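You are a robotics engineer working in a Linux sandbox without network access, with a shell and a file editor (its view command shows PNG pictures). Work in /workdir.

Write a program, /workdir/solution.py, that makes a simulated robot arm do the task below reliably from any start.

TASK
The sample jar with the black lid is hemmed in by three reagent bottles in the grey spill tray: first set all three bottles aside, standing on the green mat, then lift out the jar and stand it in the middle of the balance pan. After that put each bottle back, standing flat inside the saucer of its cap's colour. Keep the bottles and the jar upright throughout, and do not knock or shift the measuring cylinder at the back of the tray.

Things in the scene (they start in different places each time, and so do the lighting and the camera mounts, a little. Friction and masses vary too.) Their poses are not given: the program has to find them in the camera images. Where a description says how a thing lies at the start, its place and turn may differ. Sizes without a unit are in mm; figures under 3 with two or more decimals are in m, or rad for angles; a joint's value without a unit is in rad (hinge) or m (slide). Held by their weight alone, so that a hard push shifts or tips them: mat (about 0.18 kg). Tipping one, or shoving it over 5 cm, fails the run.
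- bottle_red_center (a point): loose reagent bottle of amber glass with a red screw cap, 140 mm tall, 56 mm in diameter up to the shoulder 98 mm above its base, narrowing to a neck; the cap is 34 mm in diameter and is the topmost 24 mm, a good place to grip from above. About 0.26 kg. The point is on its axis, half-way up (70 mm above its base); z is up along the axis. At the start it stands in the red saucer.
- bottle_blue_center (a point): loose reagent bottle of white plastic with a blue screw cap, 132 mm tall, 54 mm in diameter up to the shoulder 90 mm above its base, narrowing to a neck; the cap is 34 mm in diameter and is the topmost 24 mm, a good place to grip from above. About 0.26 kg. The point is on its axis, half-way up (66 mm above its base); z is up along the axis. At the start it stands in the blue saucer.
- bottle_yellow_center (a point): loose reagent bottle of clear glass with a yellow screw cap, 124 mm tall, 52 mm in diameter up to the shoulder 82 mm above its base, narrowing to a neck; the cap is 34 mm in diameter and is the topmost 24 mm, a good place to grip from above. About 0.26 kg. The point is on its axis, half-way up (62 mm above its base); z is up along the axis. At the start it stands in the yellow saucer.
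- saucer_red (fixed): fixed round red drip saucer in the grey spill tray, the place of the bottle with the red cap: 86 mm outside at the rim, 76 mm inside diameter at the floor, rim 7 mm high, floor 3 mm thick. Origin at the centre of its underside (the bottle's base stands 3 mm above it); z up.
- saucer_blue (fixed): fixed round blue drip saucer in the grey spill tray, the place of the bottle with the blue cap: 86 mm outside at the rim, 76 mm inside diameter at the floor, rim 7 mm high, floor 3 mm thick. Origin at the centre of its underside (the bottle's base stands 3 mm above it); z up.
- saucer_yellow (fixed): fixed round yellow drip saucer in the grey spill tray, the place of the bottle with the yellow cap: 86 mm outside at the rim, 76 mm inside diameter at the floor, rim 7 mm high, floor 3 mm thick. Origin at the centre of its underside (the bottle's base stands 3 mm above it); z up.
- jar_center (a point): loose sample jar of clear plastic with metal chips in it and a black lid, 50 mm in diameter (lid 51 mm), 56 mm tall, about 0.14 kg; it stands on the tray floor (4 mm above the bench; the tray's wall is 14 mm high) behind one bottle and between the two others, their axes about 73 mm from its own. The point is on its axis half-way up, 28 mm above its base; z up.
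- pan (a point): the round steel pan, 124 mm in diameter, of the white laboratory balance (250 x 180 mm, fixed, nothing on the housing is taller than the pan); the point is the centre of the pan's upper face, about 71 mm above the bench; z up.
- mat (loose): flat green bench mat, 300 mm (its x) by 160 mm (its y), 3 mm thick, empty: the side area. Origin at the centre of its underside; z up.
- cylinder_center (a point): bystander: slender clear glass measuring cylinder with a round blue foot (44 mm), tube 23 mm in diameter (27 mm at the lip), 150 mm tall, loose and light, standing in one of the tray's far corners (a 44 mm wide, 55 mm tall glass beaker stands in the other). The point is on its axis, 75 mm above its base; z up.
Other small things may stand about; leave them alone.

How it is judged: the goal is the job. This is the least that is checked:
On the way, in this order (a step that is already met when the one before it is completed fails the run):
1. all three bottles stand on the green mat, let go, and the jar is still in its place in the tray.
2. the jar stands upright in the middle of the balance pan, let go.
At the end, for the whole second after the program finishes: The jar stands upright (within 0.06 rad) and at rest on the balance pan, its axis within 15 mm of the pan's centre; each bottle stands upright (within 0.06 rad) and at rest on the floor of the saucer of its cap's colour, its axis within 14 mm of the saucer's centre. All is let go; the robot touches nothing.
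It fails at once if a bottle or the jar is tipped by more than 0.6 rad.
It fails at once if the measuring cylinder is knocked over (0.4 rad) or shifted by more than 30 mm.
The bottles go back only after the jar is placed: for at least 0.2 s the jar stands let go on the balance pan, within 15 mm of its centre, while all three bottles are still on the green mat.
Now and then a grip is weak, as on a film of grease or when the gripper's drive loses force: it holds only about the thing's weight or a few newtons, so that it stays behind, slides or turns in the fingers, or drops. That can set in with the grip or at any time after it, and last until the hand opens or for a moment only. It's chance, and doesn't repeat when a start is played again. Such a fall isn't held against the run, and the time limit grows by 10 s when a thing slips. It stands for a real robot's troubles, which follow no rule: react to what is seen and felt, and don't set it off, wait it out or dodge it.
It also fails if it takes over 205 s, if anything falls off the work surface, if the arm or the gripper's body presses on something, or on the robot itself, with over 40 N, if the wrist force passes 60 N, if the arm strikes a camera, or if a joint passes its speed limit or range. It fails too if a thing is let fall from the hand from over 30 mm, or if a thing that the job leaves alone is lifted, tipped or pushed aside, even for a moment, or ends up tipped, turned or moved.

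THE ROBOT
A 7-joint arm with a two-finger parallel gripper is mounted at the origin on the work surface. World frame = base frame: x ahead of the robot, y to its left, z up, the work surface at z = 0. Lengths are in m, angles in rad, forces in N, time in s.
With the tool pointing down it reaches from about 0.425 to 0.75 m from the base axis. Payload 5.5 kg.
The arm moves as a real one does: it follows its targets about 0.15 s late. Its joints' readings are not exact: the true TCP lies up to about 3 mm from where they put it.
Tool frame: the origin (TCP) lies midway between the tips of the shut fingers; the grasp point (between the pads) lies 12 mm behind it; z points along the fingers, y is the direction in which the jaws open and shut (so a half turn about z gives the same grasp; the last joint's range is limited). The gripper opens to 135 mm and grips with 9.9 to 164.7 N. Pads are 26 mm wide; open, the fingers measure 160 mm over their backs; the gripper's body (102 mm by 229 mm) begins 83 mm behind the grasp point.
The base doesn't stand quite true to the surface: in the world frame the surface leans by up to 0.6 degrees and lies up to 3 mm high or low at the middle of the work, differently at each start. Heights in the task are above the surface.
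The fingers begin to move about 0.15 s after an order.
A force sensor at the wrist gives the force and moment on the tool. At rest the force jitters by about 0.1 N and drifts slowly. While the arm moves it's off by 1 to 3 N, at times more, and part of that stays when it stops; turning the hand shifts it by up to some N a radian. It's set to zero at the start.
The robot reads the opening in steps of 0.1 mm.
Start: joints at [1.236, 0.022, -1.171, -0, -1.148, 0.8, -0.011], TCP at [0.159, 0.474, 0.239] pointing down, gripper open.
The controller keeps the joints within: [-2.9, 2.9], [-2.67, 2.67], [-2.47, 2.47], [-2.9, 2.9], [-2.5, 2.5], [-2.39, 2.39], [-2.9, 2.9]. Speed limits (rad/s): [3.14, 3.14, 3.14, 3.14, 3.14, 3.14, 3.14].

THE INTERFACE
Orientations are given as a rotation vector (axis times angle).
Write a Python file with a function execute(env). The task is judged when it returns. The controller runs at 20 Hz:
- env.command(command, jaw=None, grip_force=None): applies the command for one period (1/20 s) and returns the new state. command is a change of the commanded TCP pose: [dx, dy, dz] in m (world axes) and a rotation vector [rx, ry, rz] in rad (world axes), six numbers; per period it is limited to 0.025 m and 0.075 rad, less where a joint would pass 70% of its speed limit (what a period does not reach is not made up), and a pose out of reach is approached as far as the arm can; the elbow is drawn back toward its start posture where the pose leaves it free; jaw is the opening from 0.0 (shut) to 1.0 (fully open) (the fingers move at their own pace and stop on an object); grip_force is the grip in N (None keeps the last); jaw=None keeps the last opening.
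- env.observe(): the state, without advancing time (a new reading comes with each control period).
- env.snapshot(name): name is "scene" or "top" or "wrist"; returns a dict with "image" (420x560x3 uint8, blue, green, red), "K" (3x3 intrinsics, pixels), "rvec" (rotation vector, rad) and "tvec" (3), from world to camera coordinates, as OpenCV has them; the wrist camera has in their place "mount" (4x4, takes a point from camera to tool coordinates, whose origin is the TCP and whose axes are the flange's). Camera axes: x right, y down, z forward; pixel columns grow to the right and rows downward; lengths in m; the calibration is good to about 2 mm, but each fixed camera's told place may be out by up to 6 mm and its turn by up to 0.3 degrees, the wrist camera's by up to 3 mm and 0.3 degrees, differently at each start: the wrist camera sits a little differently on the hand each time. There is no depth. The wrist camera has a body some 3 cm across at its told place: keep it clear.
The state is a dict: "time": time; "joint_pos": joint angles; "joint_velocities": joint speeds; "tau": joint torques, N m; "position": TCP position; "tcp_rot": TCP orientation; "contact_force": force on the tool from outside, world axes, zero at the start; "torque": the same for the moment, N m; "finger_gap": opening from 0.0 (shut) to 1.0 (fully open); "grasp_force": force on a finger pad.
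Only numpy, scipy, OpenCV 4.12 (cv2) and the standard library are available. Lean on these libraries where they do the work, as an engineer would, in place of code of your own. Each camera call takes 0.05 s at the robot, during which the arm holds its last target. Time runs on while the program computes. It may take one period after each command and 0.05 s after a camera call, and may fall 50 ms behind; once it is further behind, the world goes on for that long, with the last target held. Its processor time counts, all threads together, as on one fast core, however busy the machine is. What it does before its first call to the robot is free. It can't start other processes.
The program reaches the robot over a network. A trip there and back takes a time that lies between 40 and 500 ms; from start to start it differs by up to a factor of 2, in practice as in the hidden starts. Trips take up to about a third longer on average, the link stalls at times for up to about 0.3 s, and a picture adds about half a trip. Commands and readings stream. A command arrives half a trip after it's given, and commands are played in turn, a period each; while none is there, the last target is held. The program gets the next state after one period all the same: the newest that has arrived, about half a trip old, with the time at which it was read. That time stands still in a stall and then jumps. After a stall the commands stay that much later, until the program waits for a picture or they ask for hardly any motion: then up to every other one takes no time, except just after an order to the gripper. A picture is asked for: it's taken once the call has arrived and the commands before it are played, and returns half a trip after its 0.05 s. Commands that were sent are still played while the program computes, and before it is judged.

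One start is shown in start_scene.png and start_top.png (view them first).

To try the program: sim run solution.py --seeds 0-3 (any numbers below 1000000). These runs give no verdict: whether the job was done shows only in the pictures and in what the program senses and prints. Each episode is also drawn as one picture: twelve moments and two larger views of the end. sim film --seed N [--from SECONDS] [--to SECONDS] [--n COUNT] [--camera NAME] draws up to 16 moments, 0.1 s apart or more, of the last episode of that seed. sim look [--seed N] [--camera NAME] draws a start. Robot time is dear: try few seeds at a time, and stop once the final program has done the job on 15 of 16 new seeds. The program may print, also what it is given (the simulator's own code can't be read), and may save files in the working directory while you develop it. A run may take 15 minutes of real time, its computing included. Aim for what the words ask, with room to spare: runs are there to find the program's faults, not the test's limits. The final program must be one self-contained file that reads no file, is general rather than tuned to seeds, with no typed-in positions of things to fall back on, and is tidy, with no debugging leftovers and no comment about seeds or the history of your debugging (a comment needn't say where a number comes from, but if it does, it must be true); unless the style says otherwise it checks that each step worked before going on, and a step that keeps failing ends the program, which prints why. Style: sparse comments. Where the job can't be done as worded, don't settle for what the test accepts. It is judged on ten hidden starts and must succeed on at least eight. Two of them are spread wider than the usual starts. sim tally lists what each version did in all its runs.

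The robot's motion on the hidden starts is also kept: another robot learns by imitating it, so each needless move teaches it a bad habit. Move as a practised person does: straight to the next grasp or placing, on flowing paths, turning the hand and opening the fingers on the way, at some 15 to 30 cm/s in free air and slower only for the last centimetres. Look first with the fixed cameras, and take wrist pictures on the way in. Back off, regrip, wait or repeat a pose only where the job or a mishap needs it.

View /workdir/start_scene.png

View /workdir/start_top.png

```bash
cd /workdir; ls -la; sim --help; sim run --help; sim look --help; sim film --help; nproc; python3 -c "import cv2,scipy,numpy;print(cv2.__version__,scipy.__version__,numpy.__version__)"
```

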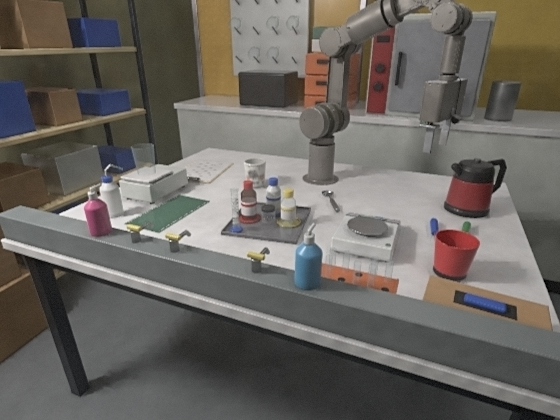

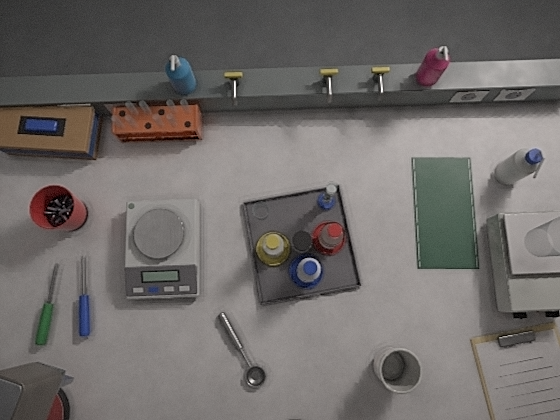

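```text
total 644
drwxr-xr-x  3 agent agent   4096 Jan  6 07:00 .
drwxr-xr-x 23 root  root    4096 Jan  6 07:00 ..
drwxr-xr-x  2 agent agent   4096 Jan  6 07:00 pics
-rw-r--r--  1 agent agent 320312 Jan  1  1970 start_scene.png
-rw-r--r--  1 agent agent 323579 Jan  1  1970 start_top.png
usage: sim [-h] {run,look,film,tally} ...

positional arguments:
  {run,look,film,tally}

options:
  -h, --help            show this help message and exit
usage: sim run [-h] [--seeds SEEDS] [--film] program

positional arguments:
  program

options:
  -h, --help     show this help message and exit
  --seeds SEEDS
  --film
usage: sim look [-h] [--seed SEED] [--camera CAMERA]

options:
  -h, --help       show this help message and exit
  --seed SEED
  --camera CAMERA
usage: sim film [-h] [--seed SEED] [--from START] [--to STOP] [--n N]
                [--camera CAMERA]

options:
  -h, --help       show this help message and exit
  --seed SEED
  --from START
  --to STOP
  --n N
  --camera CAMERA
4
4.12.0 1.16.1 2.3.5
```

```bash
cd /workdir; for s in 0 1 2 3 4 5 6 7; do sim look --seed $s --camera top; done; sim look --seed 0 --camera wrist; sim look --seed 0;  ls -la pics
```

```text
picture: /workdir/pics/look_1.png
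picture: /workdir/pics/look_2.png
picture: /workdir/pics/look_3.png
picture: /workdir/pics/look_4.png
picture: /workdir/pics/look_5.png
picture: /workdir/pics/look_6.png
picture: /workdir/pics/look_7.png
picture: /workdir/pics/look_8.png
picture: /workdir/pics/look_9.png
picture: /workdir/pics/look_10.png
total 3144
drwxr-xr-x 2 agent agent   4096 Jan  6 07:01 .
drwxr-xr-x 3 agent agent   4096 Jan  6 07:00 ..
-rw-r--r-- 1 agent agent 323997 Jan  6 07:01 look_1.png
-rw-r--r-- 1 agent agent 321967 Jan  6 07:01 look_10.png
-rw-r--r-- 1 agent agent 326935 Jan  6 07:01 look_2.png
-rw-r--r-- 1 agent agent 326354 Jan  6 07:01 look_3.png
-rw-r--r-- 1 agent agent 323975 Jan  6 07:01 look_4.png
-rw-r--r-- 1 agent agent 326569 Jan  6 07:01 look_5.png
-rw-r--r-- 1 agent agent 329222 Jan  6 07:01 look_6.png
-rw-r--r-- 1 agent agent 320602 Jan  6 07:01 look_7.png
-rw-r--r-- 1 agent agent 323378 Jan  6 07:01 look_8.png
-rw-r--r-- 1 agent agent 270049 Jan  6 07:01 look_9.png
```

```bash
cd /workdir; python3 -c "
import cv2,numpy as np
I=[cv2.imread(f'pics/look_{i}.png') for i in range(1,11)]
print([i.shape for i in I])
cv2.imwrite('m.png',np.vstack([np.hstack(I[0:3]),np.hstack(I[3:6]),np.hstack([I[6],I[7],I[8]])]))"
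```

View /workdir/m.png

```text
[(420, 560, 3), (420, 560, 3), (420, 560, 3), (420, 560, 3), (420, 560, 3), (420, 560, 3), (420, 560, 3), (420, 560, 3), (420, 560, 3), (420, 560, 3)]
```

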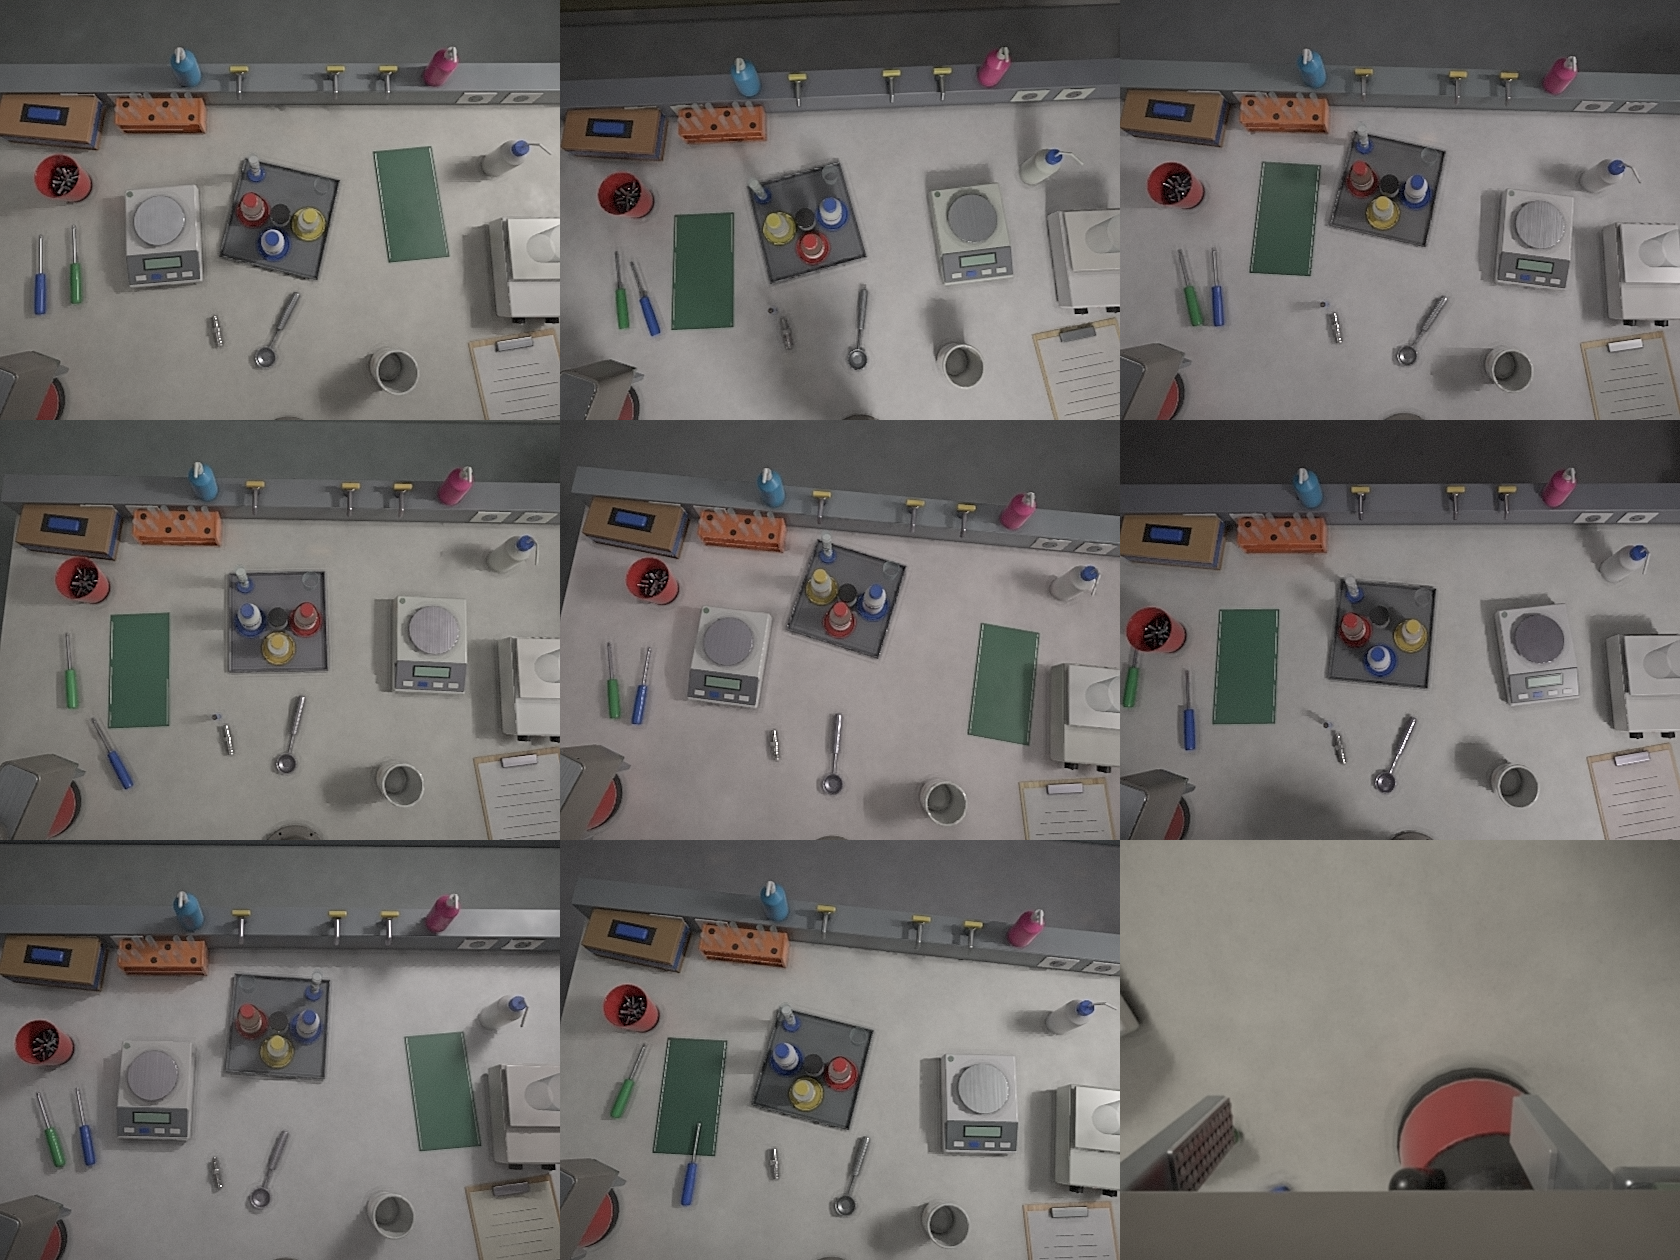

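```bash
cd /workdir; mkdir -p d; cat > probe.py <<'E'
import numpy as np, pickle, time, os, glob
def execute(env):
    s=env.observe(); out={'s':s}
    for n in ('top','scene','wrist'):
        out[n]=env.snapshot(n); print(n, env.observe()['time'])
    k=len(glob.glob('/workdir/d/p*.pkl'))
    pickle.dump(out,open(f'/workdir/d/p{int(time.time()*1000)}.pkl','wb'))
    np.set_printoptions(precision=4,suppress=True)
    print(s)
    for n in ('top','scene','wrist'): print({k:v for k,v in out[n].items() if k!='image'})
E
sim run probe.py --seeds 0; ls d
```

```text
seed 0: ran (1.79 s)
  peaks (forces smoothed over 0.04 s; joint_speed as a share of its limit): {'wrist_N': 0.08, 'joint_speed': 0.0}
  printed:
    top 0.1333
    scene 0.2667
    wrist 0.4583
    {'time': 0.0, 'joint_pos': array([ 1.2356,  0.023 , -1.1716,  0.0001, -1.1481,  0.8002, -0.0114]), 'joint_velocities': array([-0.0029, -0.0012, -0.002 , -0.0002,  0.0009,  0.0039,  0.0003]), 'tau': array([ -0.0797, -40.6587,  39.6796,  -1.7906,   5.6735,   0.0164,
             0.0201]), 'position': array([0.1589, 0.4737, 0.238 ]), 'tcp_rot': array([ 1.8337, -2.5496,  0.0011]), 'contact_force': array([0., 0., 0.]), 'torque': array([-0.0034, -0.0022, -0.0052]), 'grasp_force': 0.0, 'finger_gap': 0.9999260136134951}
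    {'K': array([[463.4192,   0.    , 281.9003],
           [  0.    , 463.4192, 208.766 ],
           [  0.    ,   0.    ,   1.    ]]), 'rvec': array([ 2.1112, -2.1274,  0.2005]), 'tvec': array([0.018 , 0.5905, 1.1067])}
    {'K': array([[365.8034,   0.    , 277.314 ],
           [  0.    , 365.8034, 211.9957],
           [  0.    ,   0.    ,   1.    ]]), 'rvec': array([ 1.24  ,  1.8917, -1.1603]), 'tvec': array([ 0.1957, -0.1737,  1.7183])}
    {'K': array([[428.7522,   0.    , 282.303 ],
           [  0.    , 428.7522, 214.0429],
           [  0.    ,   0.    ,   1.    ]]), 'mount': array([[-0.0006, -0.9619, -0.2733,  0.0848],
           [ 1.    , -0.0005, -0.0003,  0.0154],
           [ 0.0002, -0.2733,  0.9619, -0.1936],
           [ 0.    ,  0.    ,  0.    ,  1.    ]])}
1 run
p1799218928045.pkl
```

```bash
cd /workdir; rm d/*; sed -i '/print(s)/d;/for n in .*print({k/d' probe.py; for s in 0 1 2 3 4 5 6 7; do sim run probe.py --seeds $s | grep -E "seed|wrist [0-9]"; mv d/p1*.pkl d/s$s.pkl; done; python3 -c "
import cv2,numpy as np,pickle
from scipy.spatial.transform import Rotation as R
np.set_printoptions(precision=3,suppress=True)
o=[]
for s in range(8):
    d=pickle.load(open(f'd/s{s}.pkl','rb'))
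    print([ -R.from_rotvec(d[n]['rvec']).inv().apply(d[n]['tvec']) for n in ('top','scene')], d['top']['K'][0,0], d['wrist']['K'][0,0],d['wrist']['mount'][:3,3], d['s']['position'])
    if s in (1,5,6,7): o.append(cv2.resize(d['top']['image'][100:330,70:540],None,fx=2,fy=2,interpolation=cv2.INTER_CUBIC))
cv2.imwrite('m.png',np.vstack([np.hstack(o[:2]),np.hstack(o[2:])]))
cv2.imwrite('m2.png',np.vstack([np.hstack([cv2.resize(pickle.load(open(f'd/s{s}.pkl','rb'))['scene']['image'][110:320,60:500],None,fx=2,fy=2,interpolation=cv2.INTER_CUBIC) for s in r]) for r in ((1,5),(6,7))]))
"
```

View /workdir/m.png

View /workdir/m2.png

```text
seed 0: ran (1.79 s)
    wrist 0.4583
seed 1: ran (1.97 s)
    wrist 0.6083
seed 2: ran (1.84 s)
    wrist 0.4917
seed 3: ran (1.97 s)
    wrist 0.6083
seed 4: ran (2.05 s, 0.12 s of it while the program computed)
    wrist 0.575
seed 5: ran (2.05 s)
    wrist 0.7
seed 6: ran (1.78 s)
    wrist 0.4417
seed 7: ran (1.8 s)
    wrist 0.4667
[array([0.369, 0.011, 1.199]), array([1.567, 0.445, 0.607])] 463.41923594144026 428.75217256734686 [ 0.085  0.015 -0.194] [0.159 0.474 0.238]
[array([0.36 , 0.028, 1.22 ]), array([1.575, 0.425, 0.557])] 463.41923594144026 428.75217256734686 [ 0.085  0.015 -0.194] [0.159 0.474 0.238]
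[array([0.359, 0.036, 1.224]), array([1.584, 0.452, 0.591])] 463.41923594144026 428.75217256734686 [ 0.085  0.015 -0.194] [0.159 0.474 0.238]
[array([0.363, 0.025, 1.219]), array([1.579, 0.437, 0.598])] 463.41923594144026 428.75217256734686 [ 0.085  0.015 -0.194] [0.159 0.474 0.238]
[array([0.36 , 0.017, 1.223]), array([1.585, 0.465, 0.586])] 463.41923594144026 428.75217256734686 [ 0.085  0.015 -0.194] [0.159 0.474 0.238]
[array([0.362, 0.029, 1.207]), array([1.573, 0.43 , 0.592])] 463.41923594144026 428.75217256734686 [ 0.085  0.015 -0.194] [0.159 0.474 0.238]
[array([0.398, 0.011, 1.214]), array([1.573, 0.439, 0.591])] 463.41923594144026 428.75217256734686 [ 0.085  0.015 -0.194] [0.159 0.474 0.238]
[array([0.344, 0.009, 1.201]), array([1.556, 0.428, 0.574])] 463.41923594144026 428.75217256734686 [ 0.085  0.015 -0.194] [0.159 0.474 0.238]
```

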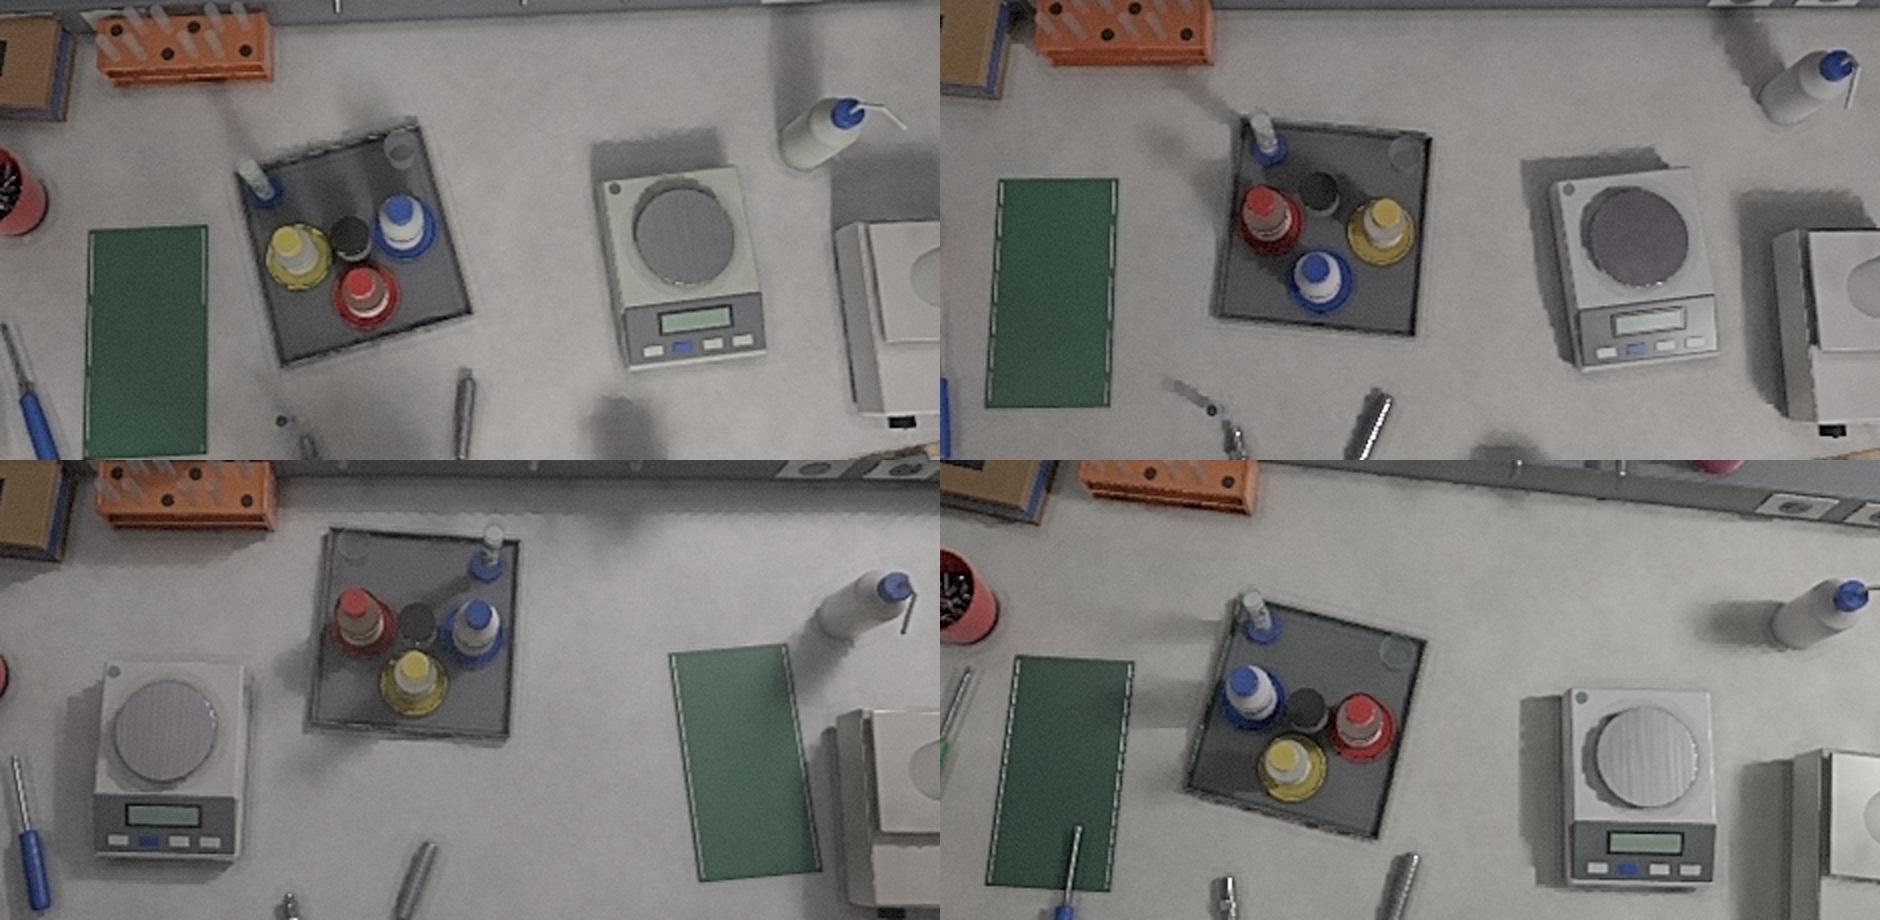

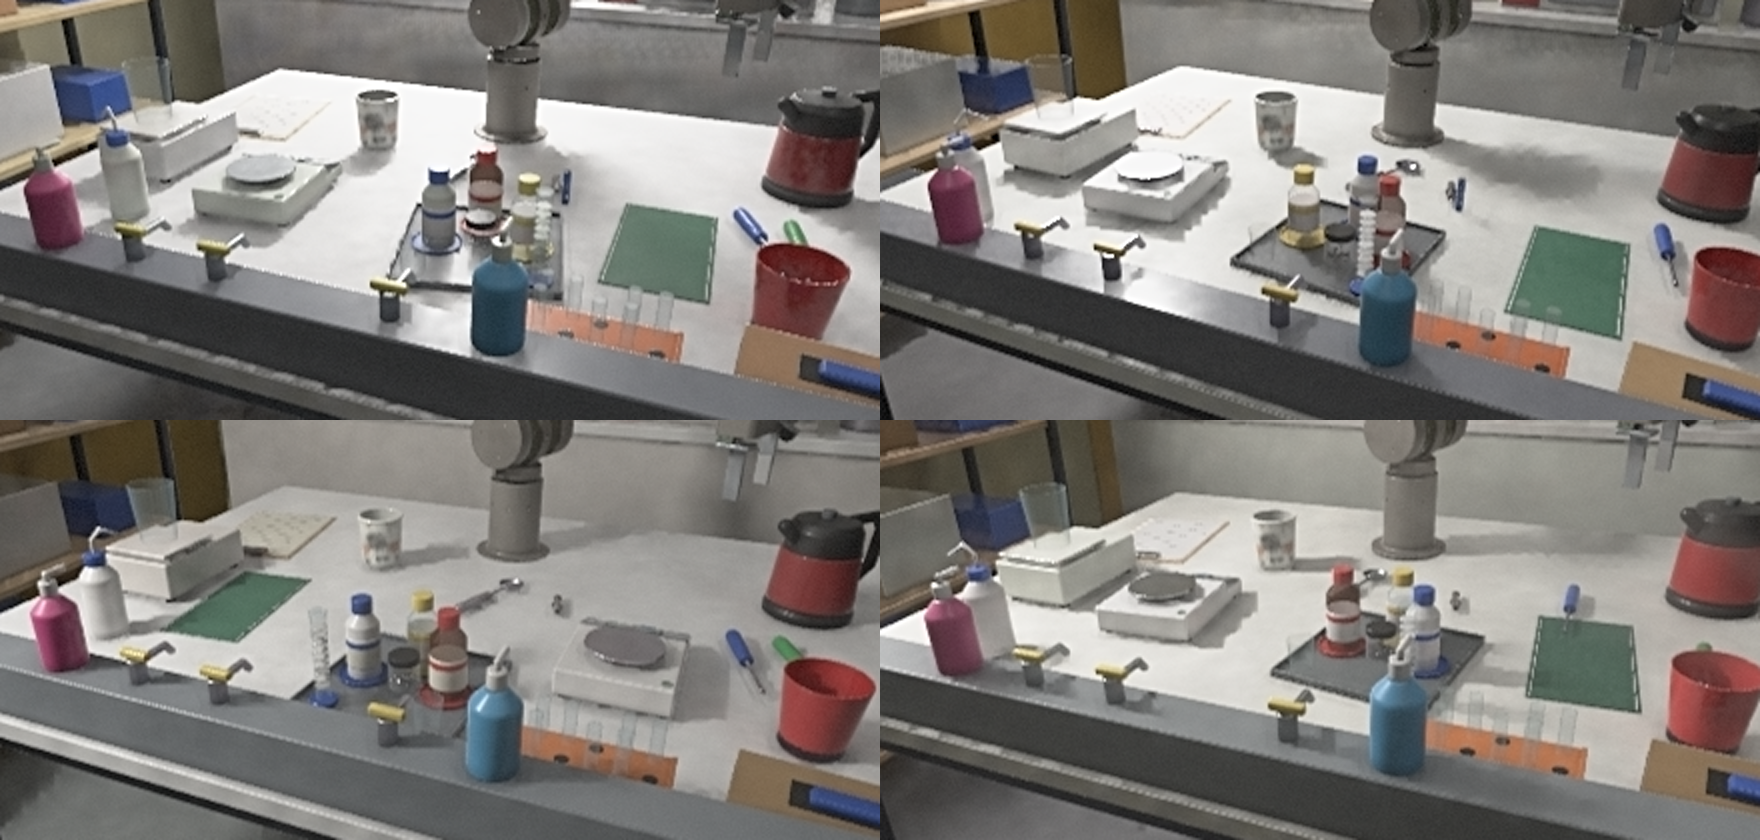

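```bash
cd /workdir; cat > vis.py <<'E'
import cv2
import numpy as np
from scipy import ndimage
from scipy.optimize import least_squares
from scipy.spatial.transform import Rotation

TRAY, SAUCER, MAT, PAN = 0.004, 0.007, 0.003, 0.071
HEIGHT = {"red": 0.140, "blue": 0.132, "yellow": 0.124, "jar": 0.056}
COLOURS = ("red", "blue", "yellow")

def unit(a):
    return np.stack([np.cos(a), np.sin(a)], -1)

class View:
    def __init__(self, shot, state=None):
        self.image, self.K = shot["image"], np.asarray(shot["K"])
        if state is None:
            self.R = Rotation.from_rotvec(shot["rvec"]).as_matrix()
            self.eye = -self.R.T @ np.asarray(shot["tvec"])
        else:
            tool, mount = Rotation.from_rotvec(state["tcp_rot"]).as_matrix(), np.asarray(shot["mount"])
            self.R = (tool @ mount[:3, :3]).T
            self.eye = state["position"] + tool @ mount[:3, 3]

    def project(self, xy, z):
        p = np.concatenate([xy, np.broadcast_to(z, xy.shape[:-1])[..., None]], -1)
        q = (p - self.eye) @ (self.K @ self.R).T
        return q[..., :2] / q[..., 2:]

    def plane(self, centre, half, z, step):
        return Plane(self, centre, half, z, step)

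class Plane:
    def __init__(self, view, centre, half, z, step):
        self.origin, self.step = np.asarray(centre) - half, step
        size = np.round(2 * np.broadcast_to(half, 2) / step).astype(int) + 1
        grid = np.column_stack([[step, 0, 0], [0, step, 0], np.r_[self.origin, z] - view.eye])
        self.image = cv2.warpPerspective(view.image, view.K @ view.R @ grid, tuple(size),
            flags=cv2.INTER_LINEAR | cv2.WARP_INVERSE_MAP).astype(np.float32)
    def world(self, px):
        return self.origin + self.step * np.asarray(px)
    def mean(self, values, inner, outer):
        n = int(outer / self.step) + 1
        r = np.hypot(*np.mgrid[-n:n + 1, -n:n + 1]) * self.step
        k = ((r >= inner) & (r <= outer)).astype(np.float32)
        return cv2.filter2D(values.astype(np.float32), -1, k / k.sum())
    def peak(self, score):
        _, best, _, px = cv2.minMaxLoc(score)
        return self.world(px), best

def tint(image, colour):
    b, g, r = cv2.split(image)
    lead = {"red": r - np.maximum(g, b), "blue": b - np.maximum(g, r),
            "yellow": np.minimum(r, g) - b, "green": g - np.maximum(r, b)}[colour]
    return lead / (np.maximum(np.maximum(r, g), b) + 15)
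E
cat > t1.py <<'E'
from vis import *
import pickle
rows=[]
for s in (1,5,6):
    d=pickle.load(open(f'd/s{s}.pkl','rb')); v=View(d['top'])
    p=v.plane((0.55,0),np.array([.33,.6]),0.01,.0025)
    im=[p.image.astype(np.uint8)]+[cv2.applyColorMap(np.clip(tint(p.image,c)*255/.8,0,255).astype(np.uint8),cv2.COLORMAP_JET) for c in COLOURS+('green',)]
    rows.append(np.hstack(im))
cv2.imwrite('m.png',np.vstack(rows))
E
python3 t1.py
```

View /workdir/m.png

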